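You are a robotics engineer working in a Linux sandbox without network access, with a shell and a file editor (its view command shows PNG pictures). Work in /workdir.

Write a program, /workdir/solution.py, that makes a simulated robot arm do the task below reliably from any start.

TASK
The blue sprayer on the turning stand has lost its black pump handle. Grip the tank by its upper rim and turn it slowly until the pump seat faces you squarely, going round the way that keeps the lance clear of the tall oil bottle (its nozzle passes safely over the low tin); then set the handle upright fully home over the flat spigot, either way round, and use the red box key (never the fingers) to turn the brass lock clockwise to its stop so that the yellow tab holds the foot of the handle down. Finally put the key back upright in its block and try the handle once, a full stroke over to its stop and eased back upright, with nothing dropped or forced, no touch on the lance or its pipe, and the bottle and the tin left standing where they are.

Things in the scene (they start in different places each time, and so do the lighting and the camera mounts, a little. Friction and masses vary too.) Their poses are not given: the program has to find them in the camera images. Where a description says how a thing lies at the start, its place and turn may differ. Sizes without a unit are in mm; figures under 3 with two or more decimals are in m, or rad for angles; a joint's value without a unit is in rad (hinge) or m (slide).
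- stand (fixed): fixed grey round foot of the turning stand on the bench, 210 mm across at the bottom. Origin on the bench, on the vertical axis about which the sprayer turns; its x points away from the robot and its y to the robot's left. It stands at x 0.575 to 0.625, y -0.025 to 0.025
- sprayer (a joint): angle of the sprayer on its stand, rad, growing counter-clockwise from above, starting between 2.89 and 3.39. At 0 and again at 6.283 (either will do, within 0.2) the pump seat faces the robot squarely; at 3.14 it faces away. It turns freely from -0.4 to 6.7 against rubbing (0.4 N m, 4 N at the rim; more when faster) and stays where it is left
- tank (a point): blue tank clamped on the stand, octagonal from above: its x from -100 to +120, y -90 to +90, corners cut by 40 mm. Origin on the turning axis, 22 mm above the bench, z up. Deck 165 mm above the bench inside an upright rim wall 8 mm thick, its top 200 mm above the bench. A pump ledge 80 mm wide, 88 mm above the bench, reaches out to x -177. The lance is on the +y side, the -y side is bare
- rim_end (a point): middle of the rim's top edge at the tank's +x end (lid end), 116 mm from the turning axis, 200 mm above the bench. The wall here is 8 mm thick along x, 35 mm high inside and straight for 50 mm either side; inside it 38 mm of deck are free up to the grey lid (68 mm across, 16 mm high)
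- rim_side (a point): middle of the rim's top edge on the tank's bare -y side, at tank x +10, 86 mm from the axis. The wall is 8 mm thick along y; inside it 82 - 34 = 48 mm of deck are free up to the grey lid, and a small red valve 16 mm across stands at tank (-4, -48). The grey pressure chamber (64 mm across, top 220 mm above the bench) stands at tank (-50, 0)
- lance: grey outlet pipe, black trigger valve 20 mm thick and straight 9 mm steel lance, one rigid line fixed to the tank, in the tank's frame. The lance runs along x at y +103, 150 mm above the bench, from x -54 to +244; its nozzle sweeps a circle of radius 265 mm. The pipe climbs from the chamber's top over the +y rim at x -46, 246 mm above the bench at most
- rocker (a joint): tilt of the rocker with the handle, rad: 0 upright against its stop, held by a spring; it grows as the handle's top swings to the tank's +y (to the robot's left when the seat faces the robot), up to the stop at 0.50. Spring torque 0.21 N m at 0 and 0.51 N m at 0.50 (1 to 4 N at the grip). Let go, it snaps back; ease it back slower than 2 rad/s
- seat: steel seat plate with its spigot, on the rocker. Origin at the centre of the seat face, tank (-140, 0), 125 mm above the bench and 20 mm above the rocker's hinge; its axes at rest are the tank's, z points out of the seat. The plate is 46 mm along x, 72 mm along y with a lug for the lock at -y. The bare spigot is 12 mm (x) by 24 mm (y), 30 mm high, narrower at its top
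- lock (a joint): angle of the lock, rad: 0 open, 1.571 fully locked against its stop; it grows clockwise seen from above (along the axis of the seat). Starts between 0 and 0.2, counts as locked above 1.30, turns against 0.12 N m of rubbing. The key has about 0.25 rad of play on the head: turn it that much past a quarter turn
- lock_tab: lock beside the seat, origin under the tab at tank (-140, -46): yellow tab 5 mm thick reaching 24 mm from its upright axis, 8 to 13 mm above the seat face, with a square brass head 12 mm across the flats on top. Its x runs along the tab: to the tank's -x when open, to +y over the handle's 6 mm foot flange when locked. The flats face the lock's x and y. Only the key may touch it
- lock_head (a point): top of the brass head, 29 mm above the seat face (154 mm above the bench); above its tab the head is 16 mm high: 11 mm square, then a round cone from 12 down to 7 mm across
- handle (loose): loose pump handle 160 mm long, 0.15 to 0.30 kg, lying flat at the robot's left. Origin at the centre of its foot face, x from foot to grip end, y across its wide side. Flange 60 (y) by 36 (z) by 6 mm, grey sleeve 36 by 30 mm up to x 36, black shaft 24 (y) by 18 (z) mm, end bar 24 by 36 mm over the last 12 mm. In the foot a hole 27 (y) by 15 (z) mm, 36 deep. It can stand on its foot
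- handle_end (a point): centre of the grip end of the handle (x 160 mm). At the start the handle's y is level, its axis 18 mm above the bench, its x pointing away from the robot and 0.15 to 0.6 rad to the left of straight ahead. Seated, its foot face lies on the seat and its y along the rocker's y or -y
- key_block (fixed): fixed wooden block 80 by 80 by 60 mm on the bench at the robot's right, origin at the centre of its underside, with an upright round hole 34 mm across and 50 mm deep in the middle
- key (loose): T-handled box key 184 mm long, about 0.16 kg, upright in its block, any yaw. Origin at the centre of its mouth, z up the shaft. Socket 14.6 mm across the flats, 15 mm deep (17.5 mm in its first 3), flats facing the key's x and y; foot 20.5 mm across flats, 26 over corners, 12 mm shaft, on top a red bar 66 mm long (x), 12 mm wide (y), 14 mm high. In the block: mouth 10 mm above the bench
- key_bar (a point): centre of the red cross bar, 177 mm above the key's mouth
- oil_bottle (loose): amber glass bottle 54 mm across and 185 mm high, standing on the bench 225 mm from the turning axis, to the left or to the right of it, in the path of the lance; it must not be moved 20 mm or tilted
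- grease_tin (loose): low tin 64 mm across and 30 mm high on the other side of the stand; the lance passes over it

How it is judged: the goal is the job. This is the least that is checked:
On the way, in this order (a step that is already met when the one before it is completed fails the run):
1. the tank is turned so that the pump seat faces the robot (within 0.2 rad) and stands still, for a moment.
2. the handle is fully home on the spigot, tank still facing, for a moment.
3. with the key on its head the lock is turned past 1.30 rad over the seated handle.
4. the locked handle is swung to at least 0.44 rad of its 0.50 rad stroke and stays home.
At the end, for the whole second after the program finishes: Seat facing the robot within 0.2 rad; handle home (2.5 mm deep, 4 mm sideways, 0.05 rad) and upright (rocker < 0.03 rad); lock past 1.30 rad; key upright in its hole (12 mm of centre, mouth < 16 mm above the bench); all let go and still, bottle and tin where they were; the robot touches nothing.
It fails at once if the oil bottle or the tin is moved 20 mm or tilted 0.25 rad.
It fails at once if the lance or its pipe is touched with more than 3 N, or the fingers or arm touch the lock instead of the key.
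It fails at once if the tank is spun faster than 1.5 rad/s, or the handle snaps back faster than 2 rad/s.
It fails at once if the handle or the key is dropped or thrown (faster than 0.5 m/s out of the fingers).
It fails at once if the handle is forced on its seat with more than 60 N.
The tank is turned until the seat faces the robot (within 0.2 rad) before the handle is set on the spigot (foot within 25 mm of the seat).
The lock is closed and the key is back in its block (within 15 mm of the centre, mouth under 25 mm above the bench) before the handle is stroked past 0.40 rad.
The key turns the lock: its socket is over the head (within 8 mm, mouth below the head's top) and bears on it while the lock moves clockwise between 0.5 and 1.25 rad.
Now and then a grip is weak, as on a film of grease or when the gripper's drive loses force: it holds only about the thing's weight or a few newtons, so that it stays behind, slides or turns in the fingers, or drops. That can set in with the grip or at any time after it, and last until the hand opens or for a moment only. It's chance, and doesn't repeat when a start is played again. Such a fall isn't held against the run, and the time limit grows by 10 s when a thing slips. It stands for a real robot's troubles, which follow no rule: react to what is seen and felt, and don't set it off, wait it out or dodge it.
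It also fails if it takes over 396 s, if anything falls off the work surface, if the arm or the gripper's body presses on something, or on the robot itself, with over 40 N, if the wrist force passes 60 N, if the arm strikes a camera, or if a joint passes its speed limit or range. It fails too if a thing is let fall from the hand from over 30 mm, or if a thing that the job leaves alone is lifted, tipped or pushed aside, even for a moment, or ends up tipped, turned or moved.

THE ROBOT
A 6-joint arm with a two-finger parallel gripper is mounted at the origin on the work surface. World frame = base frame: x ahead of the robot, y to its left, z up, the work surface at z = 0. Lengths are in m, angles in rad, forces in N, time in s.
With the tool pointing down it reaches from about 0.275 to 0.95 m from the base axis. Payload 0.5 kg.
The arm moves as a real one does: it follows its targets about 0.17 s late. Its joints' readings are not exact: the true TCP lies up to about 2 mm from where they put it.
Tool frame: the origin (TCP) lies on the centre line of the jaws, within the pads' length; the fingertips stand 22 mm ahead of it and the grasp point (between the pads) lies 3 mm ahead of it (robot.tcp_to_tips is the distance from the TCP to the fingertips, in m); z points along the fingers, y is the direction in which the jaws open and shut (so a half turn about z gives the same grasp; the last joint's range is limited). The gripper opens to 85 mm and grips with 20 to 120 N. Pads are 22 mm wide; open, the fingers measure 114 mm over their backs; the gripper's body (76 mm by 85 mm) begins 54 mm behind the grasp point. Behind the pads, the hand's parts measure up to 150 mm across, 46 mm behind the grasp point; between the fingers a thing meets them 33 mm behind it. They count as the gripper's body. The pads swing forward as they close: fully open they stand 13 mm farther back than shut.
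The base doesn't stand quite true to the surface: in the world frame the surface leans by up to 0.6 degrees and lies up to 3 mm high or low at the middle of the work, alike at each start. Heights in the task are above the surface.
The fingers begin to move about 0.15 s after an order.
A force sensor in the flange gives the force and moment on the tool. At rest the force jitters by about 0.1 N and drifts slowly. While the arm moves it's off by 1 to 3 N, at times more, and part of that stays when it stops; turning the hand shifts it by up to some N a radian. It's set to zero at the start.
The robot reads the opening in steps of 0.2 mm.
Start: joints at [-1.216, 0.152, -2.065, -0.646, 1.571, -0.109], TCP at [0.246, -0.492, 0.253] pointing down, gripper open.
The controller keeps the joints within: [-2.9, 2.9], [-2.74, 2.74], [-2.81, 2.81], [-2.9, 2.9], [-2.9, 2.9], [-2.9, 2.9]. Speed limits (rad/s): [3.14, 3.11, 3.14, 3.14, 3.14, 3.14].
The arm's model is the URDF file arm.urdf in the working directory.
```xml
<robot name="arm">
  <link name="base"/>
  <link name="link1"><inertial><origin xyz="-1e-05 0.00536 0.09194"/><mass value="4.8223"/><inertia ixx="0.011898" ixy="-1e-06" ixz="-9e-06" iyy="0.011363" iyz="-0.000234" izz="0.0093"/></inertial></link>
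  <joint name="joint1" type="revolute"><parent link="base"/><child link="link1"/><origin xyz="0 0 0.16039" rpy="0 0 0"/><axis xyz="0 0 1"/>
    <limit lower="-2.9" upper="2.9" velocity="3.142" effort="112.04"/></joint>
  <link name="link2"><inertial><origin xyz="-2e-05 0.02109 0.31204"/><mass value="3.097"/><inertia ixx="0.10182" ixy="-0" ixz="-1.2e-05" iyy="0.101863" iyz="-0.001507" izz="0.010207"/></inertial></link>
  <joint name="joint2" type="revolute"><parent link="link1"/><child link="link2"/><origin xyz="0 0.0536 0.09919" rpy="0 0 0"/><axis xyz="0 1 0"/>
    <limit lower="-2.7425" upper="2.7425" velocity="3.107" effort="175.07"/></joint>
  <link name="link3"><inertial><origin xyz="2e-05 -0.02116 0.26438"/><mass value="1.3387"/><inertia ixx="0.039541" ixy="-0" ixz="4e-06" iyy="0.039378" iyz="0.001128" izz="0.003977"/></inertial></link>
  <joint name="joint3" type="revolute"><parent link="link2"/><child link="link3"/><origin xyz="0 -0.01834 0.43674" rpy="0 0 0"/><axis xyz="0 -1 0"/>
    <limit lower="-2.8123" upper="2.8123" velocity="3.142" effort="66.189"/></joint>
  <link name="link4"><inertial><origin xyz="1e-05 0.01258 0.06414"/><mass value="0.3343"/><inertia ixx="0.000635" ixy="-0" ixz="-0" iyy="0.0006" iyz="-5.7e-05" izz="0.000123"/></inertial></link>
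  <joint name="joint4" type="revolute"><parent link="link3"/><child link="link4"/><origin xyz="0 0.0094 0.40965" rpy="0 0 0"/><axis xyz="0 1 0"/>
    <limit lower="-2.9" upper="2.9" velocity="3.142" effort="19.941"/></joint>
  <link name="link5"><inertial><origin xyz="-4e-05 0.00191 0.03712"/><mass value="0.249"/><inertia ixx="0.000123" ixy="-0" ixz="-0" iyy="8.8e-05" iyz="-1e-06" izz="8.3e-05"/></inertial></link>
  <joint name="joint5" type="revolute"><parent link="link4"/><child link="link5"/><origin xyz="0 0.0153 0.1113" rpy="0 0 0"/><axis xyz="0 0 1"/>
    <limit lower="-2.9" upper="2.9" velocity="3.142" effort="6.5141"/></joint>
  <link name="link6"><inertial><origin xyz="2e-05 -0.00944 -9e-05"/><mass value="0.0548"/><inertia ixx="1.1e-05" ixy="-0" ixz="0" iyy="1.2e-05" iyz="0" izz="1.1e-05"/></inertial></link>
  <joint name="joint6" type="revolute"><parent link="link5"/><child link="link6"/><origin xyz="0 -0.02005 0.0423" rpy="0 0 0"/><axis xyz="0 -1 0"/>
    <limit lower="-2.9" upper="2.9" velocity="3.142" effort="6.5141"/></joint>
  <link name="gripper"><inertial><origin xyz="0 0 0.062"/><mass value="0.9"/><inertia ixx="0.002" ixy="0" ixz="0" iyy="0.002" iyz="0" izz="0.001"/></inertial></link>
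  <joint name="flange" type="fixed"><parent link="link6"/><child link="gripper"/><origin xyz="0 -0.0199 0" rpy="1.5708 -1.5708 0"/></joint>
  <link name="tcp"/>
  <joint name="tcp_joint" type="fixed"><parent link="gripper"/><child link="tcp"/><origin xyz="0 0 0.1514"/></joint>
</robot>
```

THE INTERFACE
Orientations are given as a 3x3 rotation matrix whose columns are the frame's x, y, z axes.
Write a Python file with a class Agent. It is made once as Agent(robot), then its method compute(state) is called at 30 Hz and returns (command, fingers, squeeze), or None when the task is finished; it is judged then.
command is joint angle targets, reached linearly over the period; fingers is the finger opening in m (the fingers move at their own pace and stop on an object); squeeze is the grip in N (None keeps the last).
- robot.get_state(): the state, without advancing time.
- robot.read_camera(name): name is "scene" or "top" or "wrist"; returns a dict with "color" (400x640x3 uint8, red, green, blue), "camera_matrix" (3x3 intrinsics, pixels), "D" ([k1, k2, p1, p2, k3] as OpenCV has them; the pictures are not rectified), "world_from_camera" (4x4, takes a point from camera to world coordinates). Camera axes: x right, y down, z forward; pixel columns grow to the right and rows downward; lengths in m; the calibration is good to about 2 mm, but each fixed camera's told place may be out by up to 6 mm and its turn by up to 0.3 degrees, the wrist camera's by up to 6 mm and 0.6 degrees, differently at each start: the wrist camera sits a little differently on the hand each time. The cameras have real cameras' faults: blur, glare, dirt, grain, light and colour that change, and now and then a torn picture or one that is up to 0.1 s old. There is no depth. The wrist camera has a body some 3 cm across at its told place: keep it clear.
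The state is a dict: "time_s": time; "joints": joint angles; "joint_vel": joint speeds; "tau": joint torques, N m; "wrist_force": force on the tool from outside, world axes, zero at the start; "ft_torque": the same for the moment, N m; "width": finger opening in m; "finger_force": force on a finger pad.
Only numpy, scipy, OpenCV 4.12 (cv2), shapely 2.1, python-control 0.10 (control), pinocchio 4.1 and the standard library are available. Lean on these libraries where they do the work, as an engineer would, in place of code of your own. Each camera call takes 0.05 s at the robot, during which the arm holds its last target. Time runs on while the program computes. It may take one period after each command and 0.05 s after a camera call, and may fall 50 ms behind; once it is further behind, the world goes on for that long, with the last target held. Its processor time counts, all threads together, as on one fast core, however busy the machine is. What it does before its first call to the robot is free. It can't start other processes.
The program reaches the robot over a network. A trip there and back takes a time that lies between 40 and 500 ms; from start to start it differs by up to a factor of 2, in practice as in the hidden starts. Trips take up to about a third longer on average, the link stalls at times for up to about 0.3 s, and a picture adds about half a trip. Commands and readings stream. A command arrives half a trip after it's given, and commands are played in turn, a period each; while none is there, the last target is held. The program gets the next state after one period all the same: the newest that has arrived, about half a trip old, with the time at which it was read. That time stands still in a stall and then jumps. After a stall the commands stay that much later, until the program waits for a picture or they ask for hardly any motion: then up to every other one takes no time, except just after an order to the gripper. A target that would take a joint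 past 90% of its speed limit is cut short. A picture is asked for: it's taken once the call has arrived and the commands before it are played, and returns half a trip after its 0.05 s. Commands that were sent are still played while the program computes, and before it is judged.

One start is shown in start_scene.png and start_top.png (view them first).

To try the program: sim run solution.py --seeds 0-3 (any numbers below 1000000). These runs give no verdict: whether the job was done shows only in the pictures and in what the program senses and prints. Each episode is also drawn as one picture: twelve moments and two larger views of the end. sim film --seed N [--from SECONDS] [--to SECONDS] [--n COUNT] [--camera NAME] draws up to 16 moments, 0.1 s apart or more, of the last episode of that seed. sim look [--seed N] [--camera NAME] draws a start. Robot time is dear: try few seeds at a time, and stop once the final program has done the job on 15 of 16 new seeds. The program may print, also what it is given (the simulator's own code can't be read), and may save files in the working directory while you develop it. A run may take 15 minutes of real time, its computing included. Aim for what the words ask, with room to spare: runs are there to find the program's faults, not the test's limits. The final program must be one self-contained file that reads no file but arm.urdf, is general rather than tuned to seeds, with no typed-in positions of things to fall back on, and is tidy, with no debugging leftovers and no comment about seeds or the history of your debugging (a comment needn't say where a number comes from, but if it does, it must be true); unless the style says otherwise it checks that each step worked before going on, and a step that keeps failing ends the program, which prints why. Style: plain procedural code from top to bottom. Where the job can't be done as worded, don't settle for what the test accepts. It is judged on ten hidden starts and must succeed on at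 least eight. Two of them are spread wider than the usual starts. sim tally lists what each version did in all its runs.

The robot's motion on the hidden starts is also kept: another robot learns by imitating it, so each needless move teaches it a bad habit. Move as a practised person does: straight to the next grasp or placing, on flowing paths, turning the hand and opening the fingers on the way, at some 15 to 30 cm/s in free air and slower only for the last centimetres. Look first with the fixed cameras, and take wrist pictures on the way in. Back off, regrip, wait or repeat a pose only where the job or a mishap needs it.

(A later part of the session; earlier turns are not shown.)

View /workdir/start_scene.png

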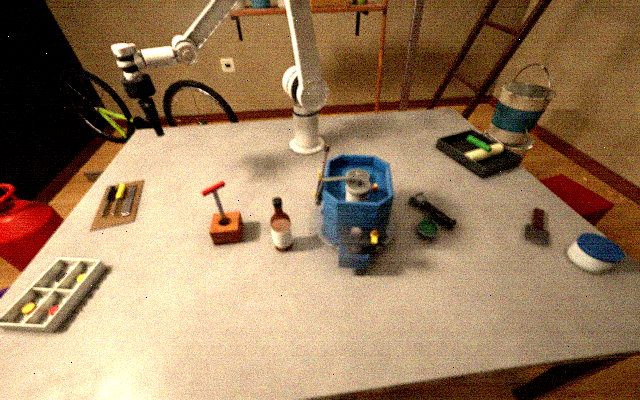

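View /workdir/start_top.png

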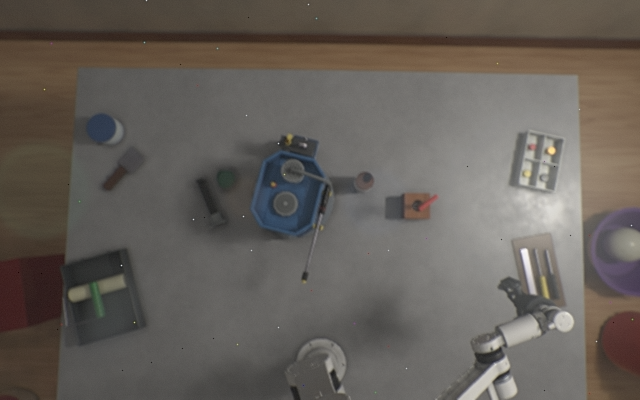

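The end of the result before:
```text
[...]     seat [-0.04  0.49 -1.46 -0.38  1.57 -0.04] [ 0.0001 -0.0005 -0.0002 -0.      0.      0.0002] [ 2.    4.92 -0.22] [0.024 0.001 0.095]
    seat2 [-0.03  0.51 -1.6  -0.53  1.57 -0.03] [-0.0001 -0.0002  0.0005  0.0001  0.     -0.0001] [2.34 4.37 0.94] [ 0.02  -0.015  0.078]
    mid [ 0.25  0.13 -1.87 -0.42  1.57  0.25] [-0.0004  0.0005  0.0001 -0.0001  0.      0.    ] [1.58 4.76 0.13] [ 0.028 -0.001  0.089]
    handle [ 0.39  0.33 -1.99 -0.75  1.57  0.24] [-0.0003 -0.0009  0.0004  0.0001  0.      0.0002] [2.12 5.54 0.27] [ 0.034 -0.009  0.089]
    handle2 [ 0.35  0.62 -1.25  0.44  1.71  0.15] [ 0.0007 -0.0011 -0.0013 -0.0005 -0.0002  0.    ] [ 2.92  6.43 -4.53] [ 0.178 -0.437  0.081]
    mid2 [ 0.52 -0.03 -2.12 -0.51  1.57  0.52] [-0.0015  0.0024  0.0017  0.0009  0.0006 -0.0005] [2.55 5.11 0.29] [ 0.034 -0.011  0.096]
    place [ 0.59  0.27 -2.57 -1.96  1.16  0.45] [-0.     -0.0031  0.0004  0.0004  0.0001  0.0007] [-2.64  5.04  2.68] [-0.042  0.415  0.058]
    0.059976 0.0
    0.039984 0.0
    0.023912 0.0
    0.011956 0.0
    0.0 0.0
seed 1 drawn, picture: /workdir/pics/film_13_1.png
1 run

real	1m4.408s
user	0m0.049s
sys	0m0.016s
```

```bash
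cd /workdir/dev; python -c "
import pickle,numpy as np,cv2
log,pics=pickle.load(open('../data/p1.pkl','rb'))
ims=[]
for p in pics[2:]:
    im=(255*(p['color'][:,:,::-1]/255.)**.7).astype(np.uint8).copy(); cv2.putText(im,p['tag'],(5,20),0,.7,(0,255,255),2); ims.append(im)
ims.append(im)
cv2.imwrite('../pics/a.png',np.vstack([np.hstack(ims[i:i+3]) for i in range(0,9,3)]))
cv2.imwrite('../pics/b.png',np.vstack([np.hstack(ims[i:i+3]) for i in range(9,18,3)]))
"
```

View /workdir/pics/a.png

View /workdir/pics/b.png

View /workdir/pics/film_13_1.png

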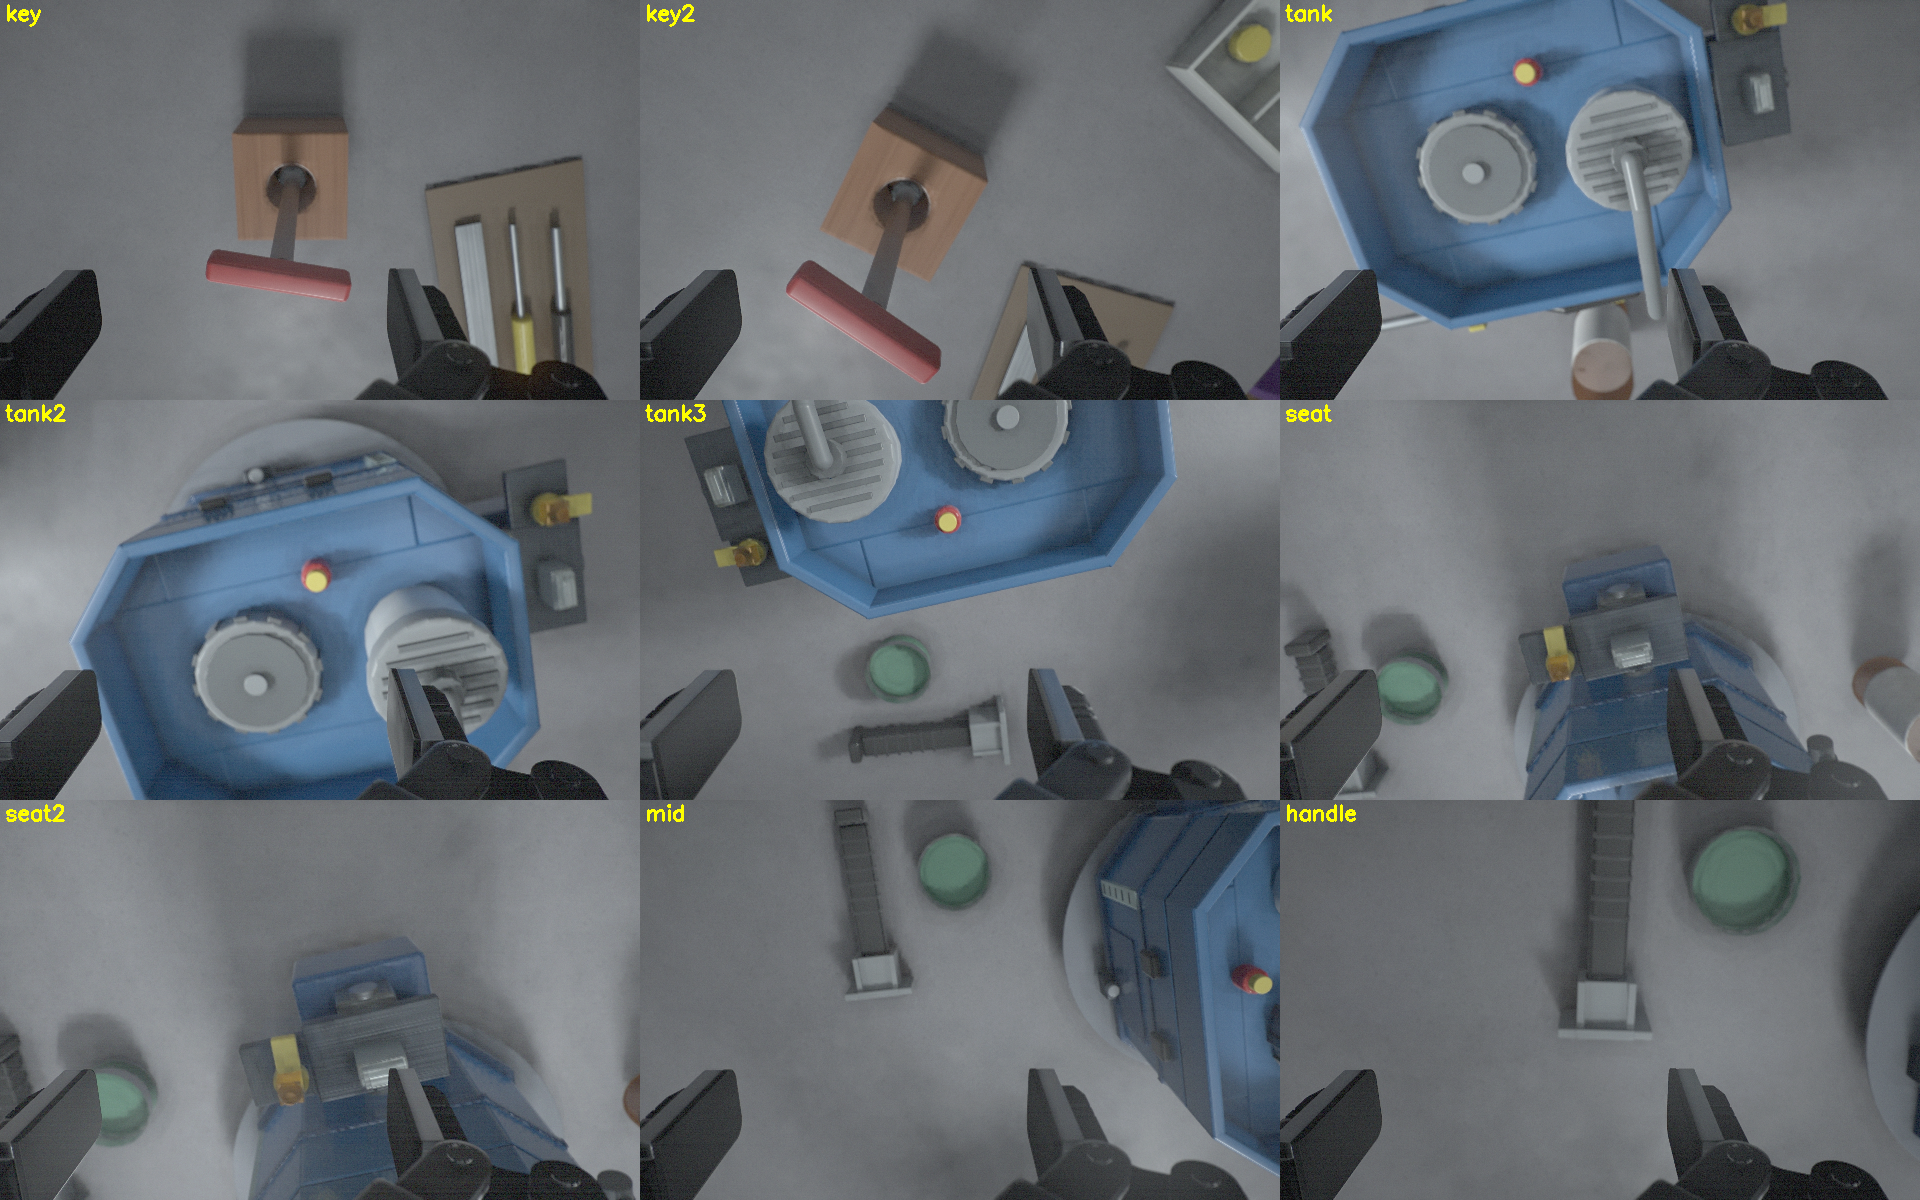

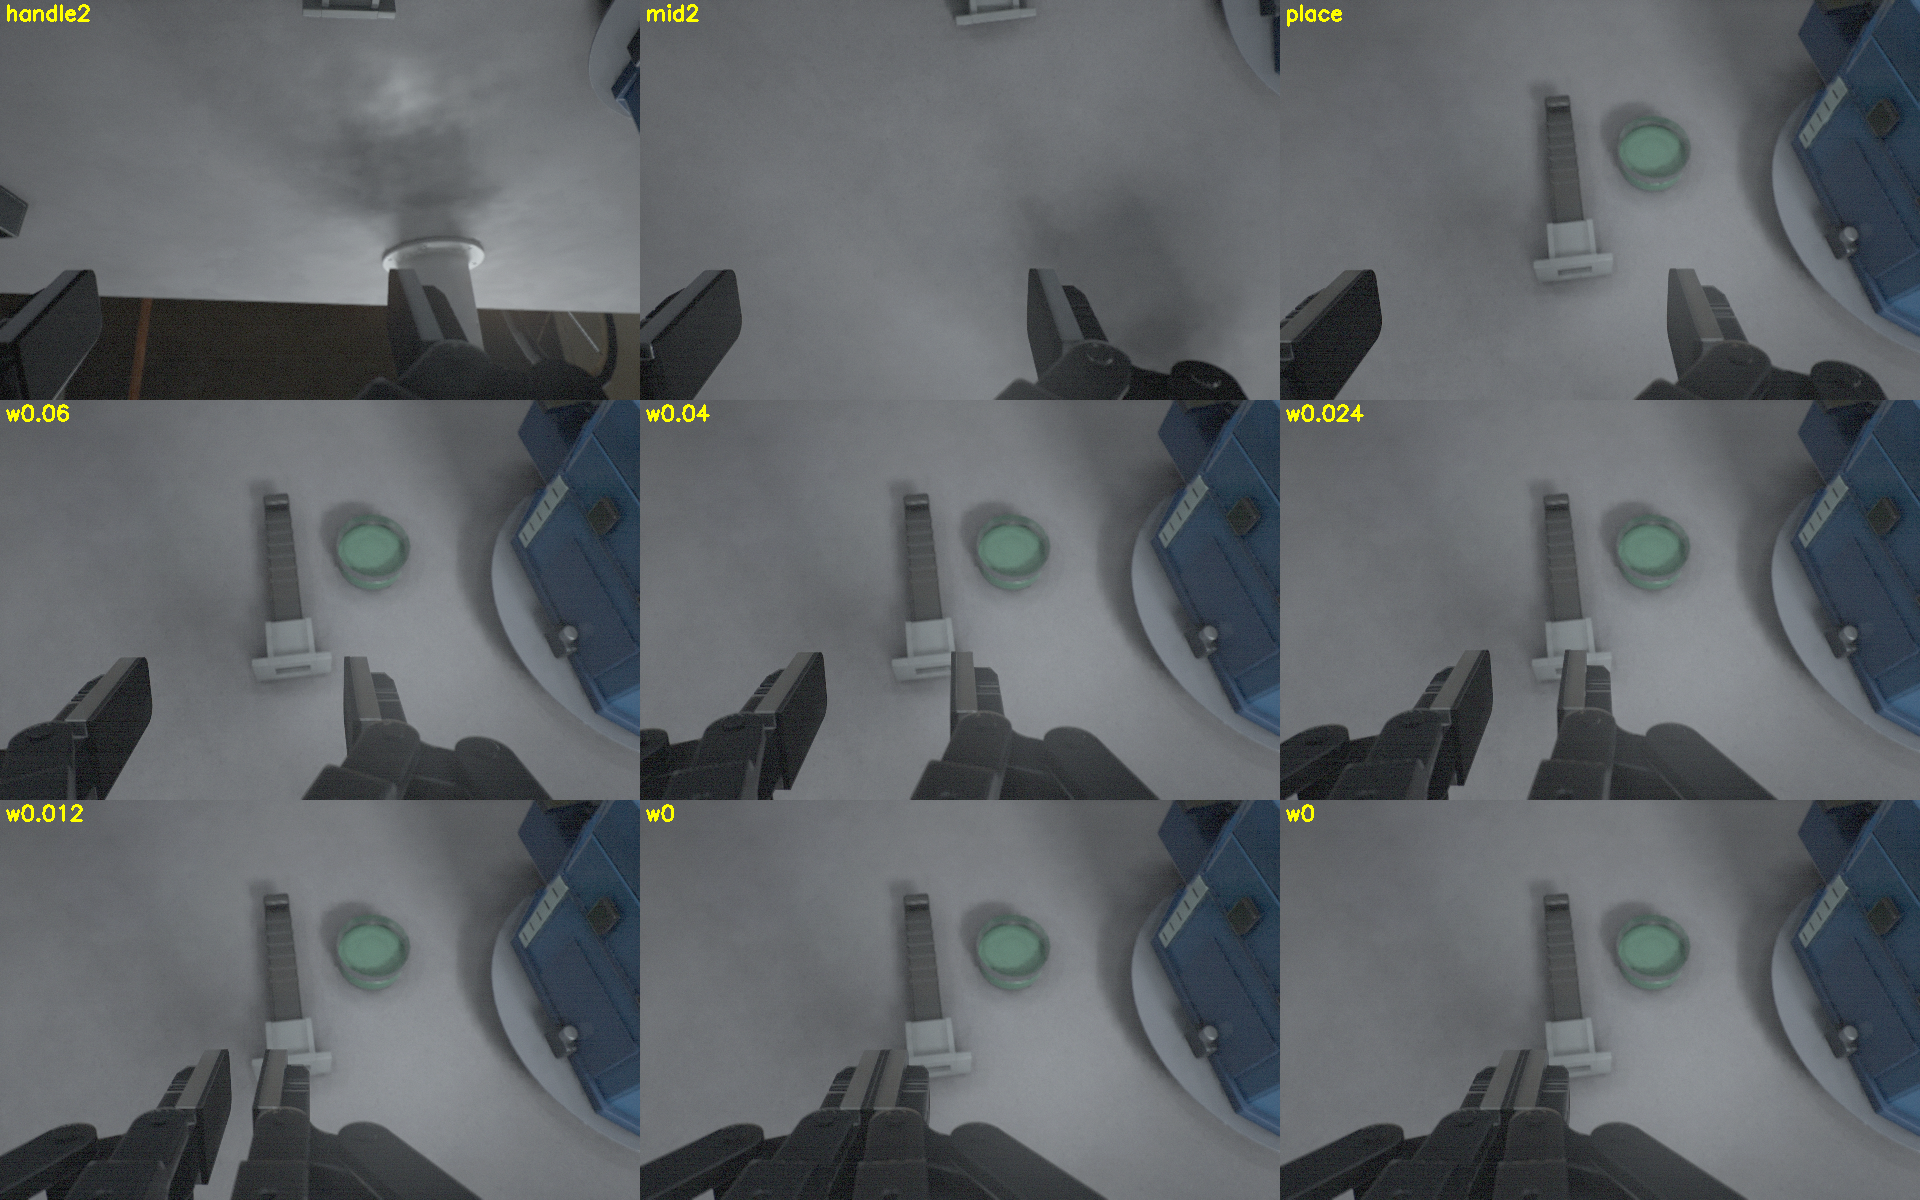

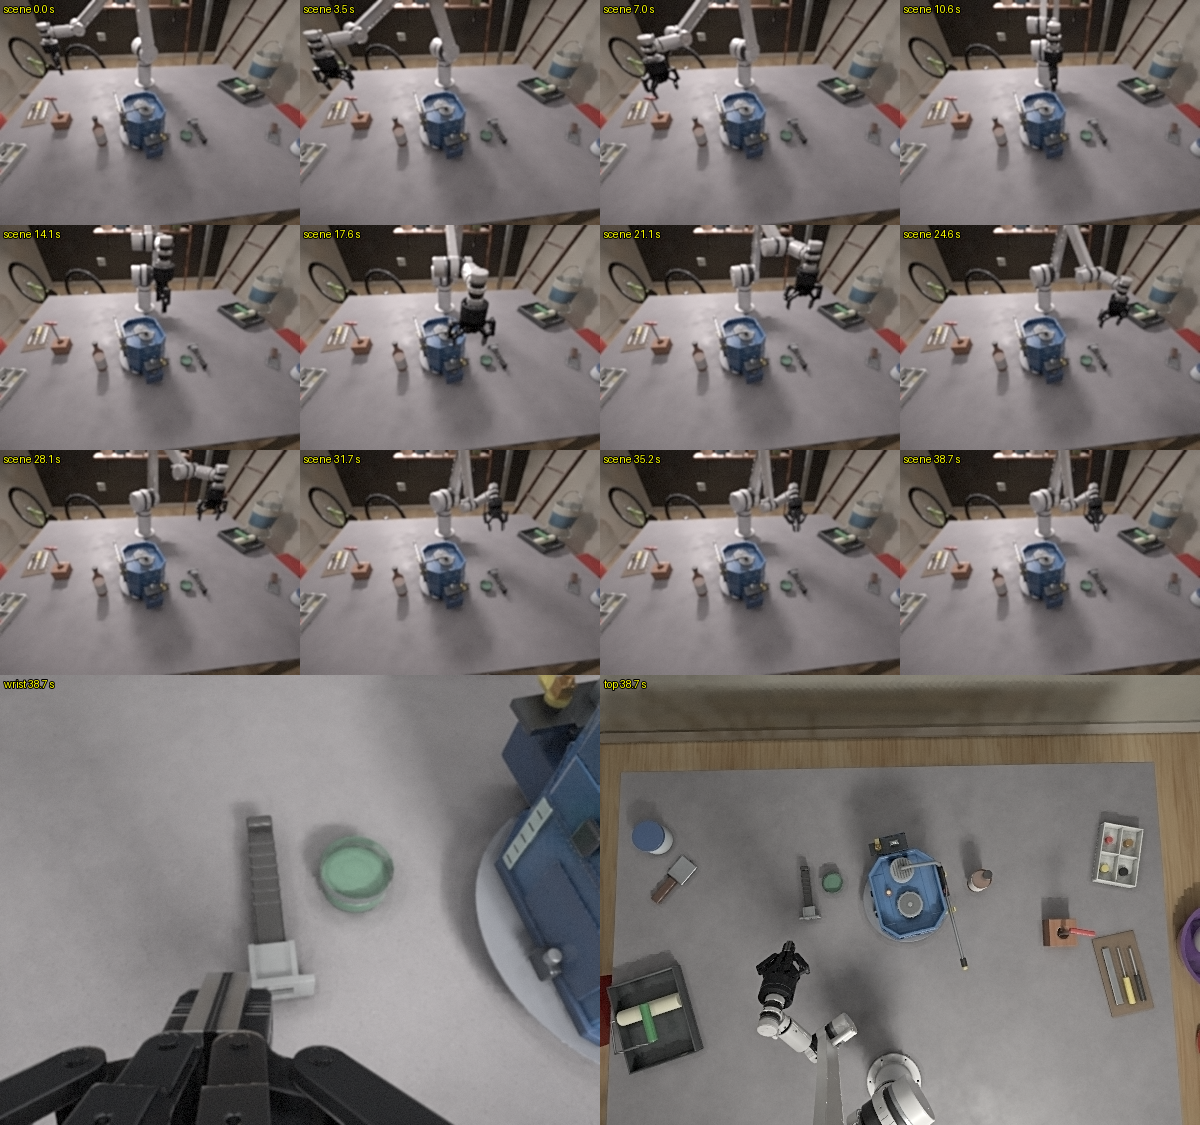

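```bash
cd /workdir/dev; python -c "
import pickle,numpy as np,cv2
log,pics=pickle.load(open('../data/p1.pkl','rb'))
P={p['tag']:p for p in pics}
def c(t,x,y,w=160,h=120):
    im=(255*(P[t]['color'][y:y+h,x:x+w,::-1]/200.).clip(0,1)**.7).astype(np.uint8)
    return cv2.resize(im,(800,600),interpolation=cv2.INTER_CUBIC)
cv2.imwrite('../pics/a.png',np.vstack([np.hstack([c('seat2',230,160,220,165),c('tank2',430,50,256,192)]),np.hstack([c('key2',130,170,280,210),c('place',170,80,280,210)]),np.hstack([c('start',0,250,200,150),c('start',340,250,200,150)])]))
import matplotlib.pyplot as plt
t=np.array([s['time_s'] for s,q,f in log]);J=np.array([s['joints'] for s,q,f in log]);Q=np.array([q for s,q,f in log]);F=np.array([s['wrist_force'] for s,q,f in log]);M=np.array([s['ft_torque'] for s,q,f in log])
f,ax=plt.subplots(4,figsize=(18,12),sharex=True);ax[0].plot(t,J);ax[0].plot(t,Q,':');ax[1].plot(t,F);ax[2].plot(t,M);ax[3].plot(t,[s['width'] for s,q,f in log]);ax[3].plot(t,[f for s,q,f in log]);plt.tight_layout();plt.savefig('../pics/b.png')
"
```

View /workdir/pics/a.png

View /workdir/pics/b.png

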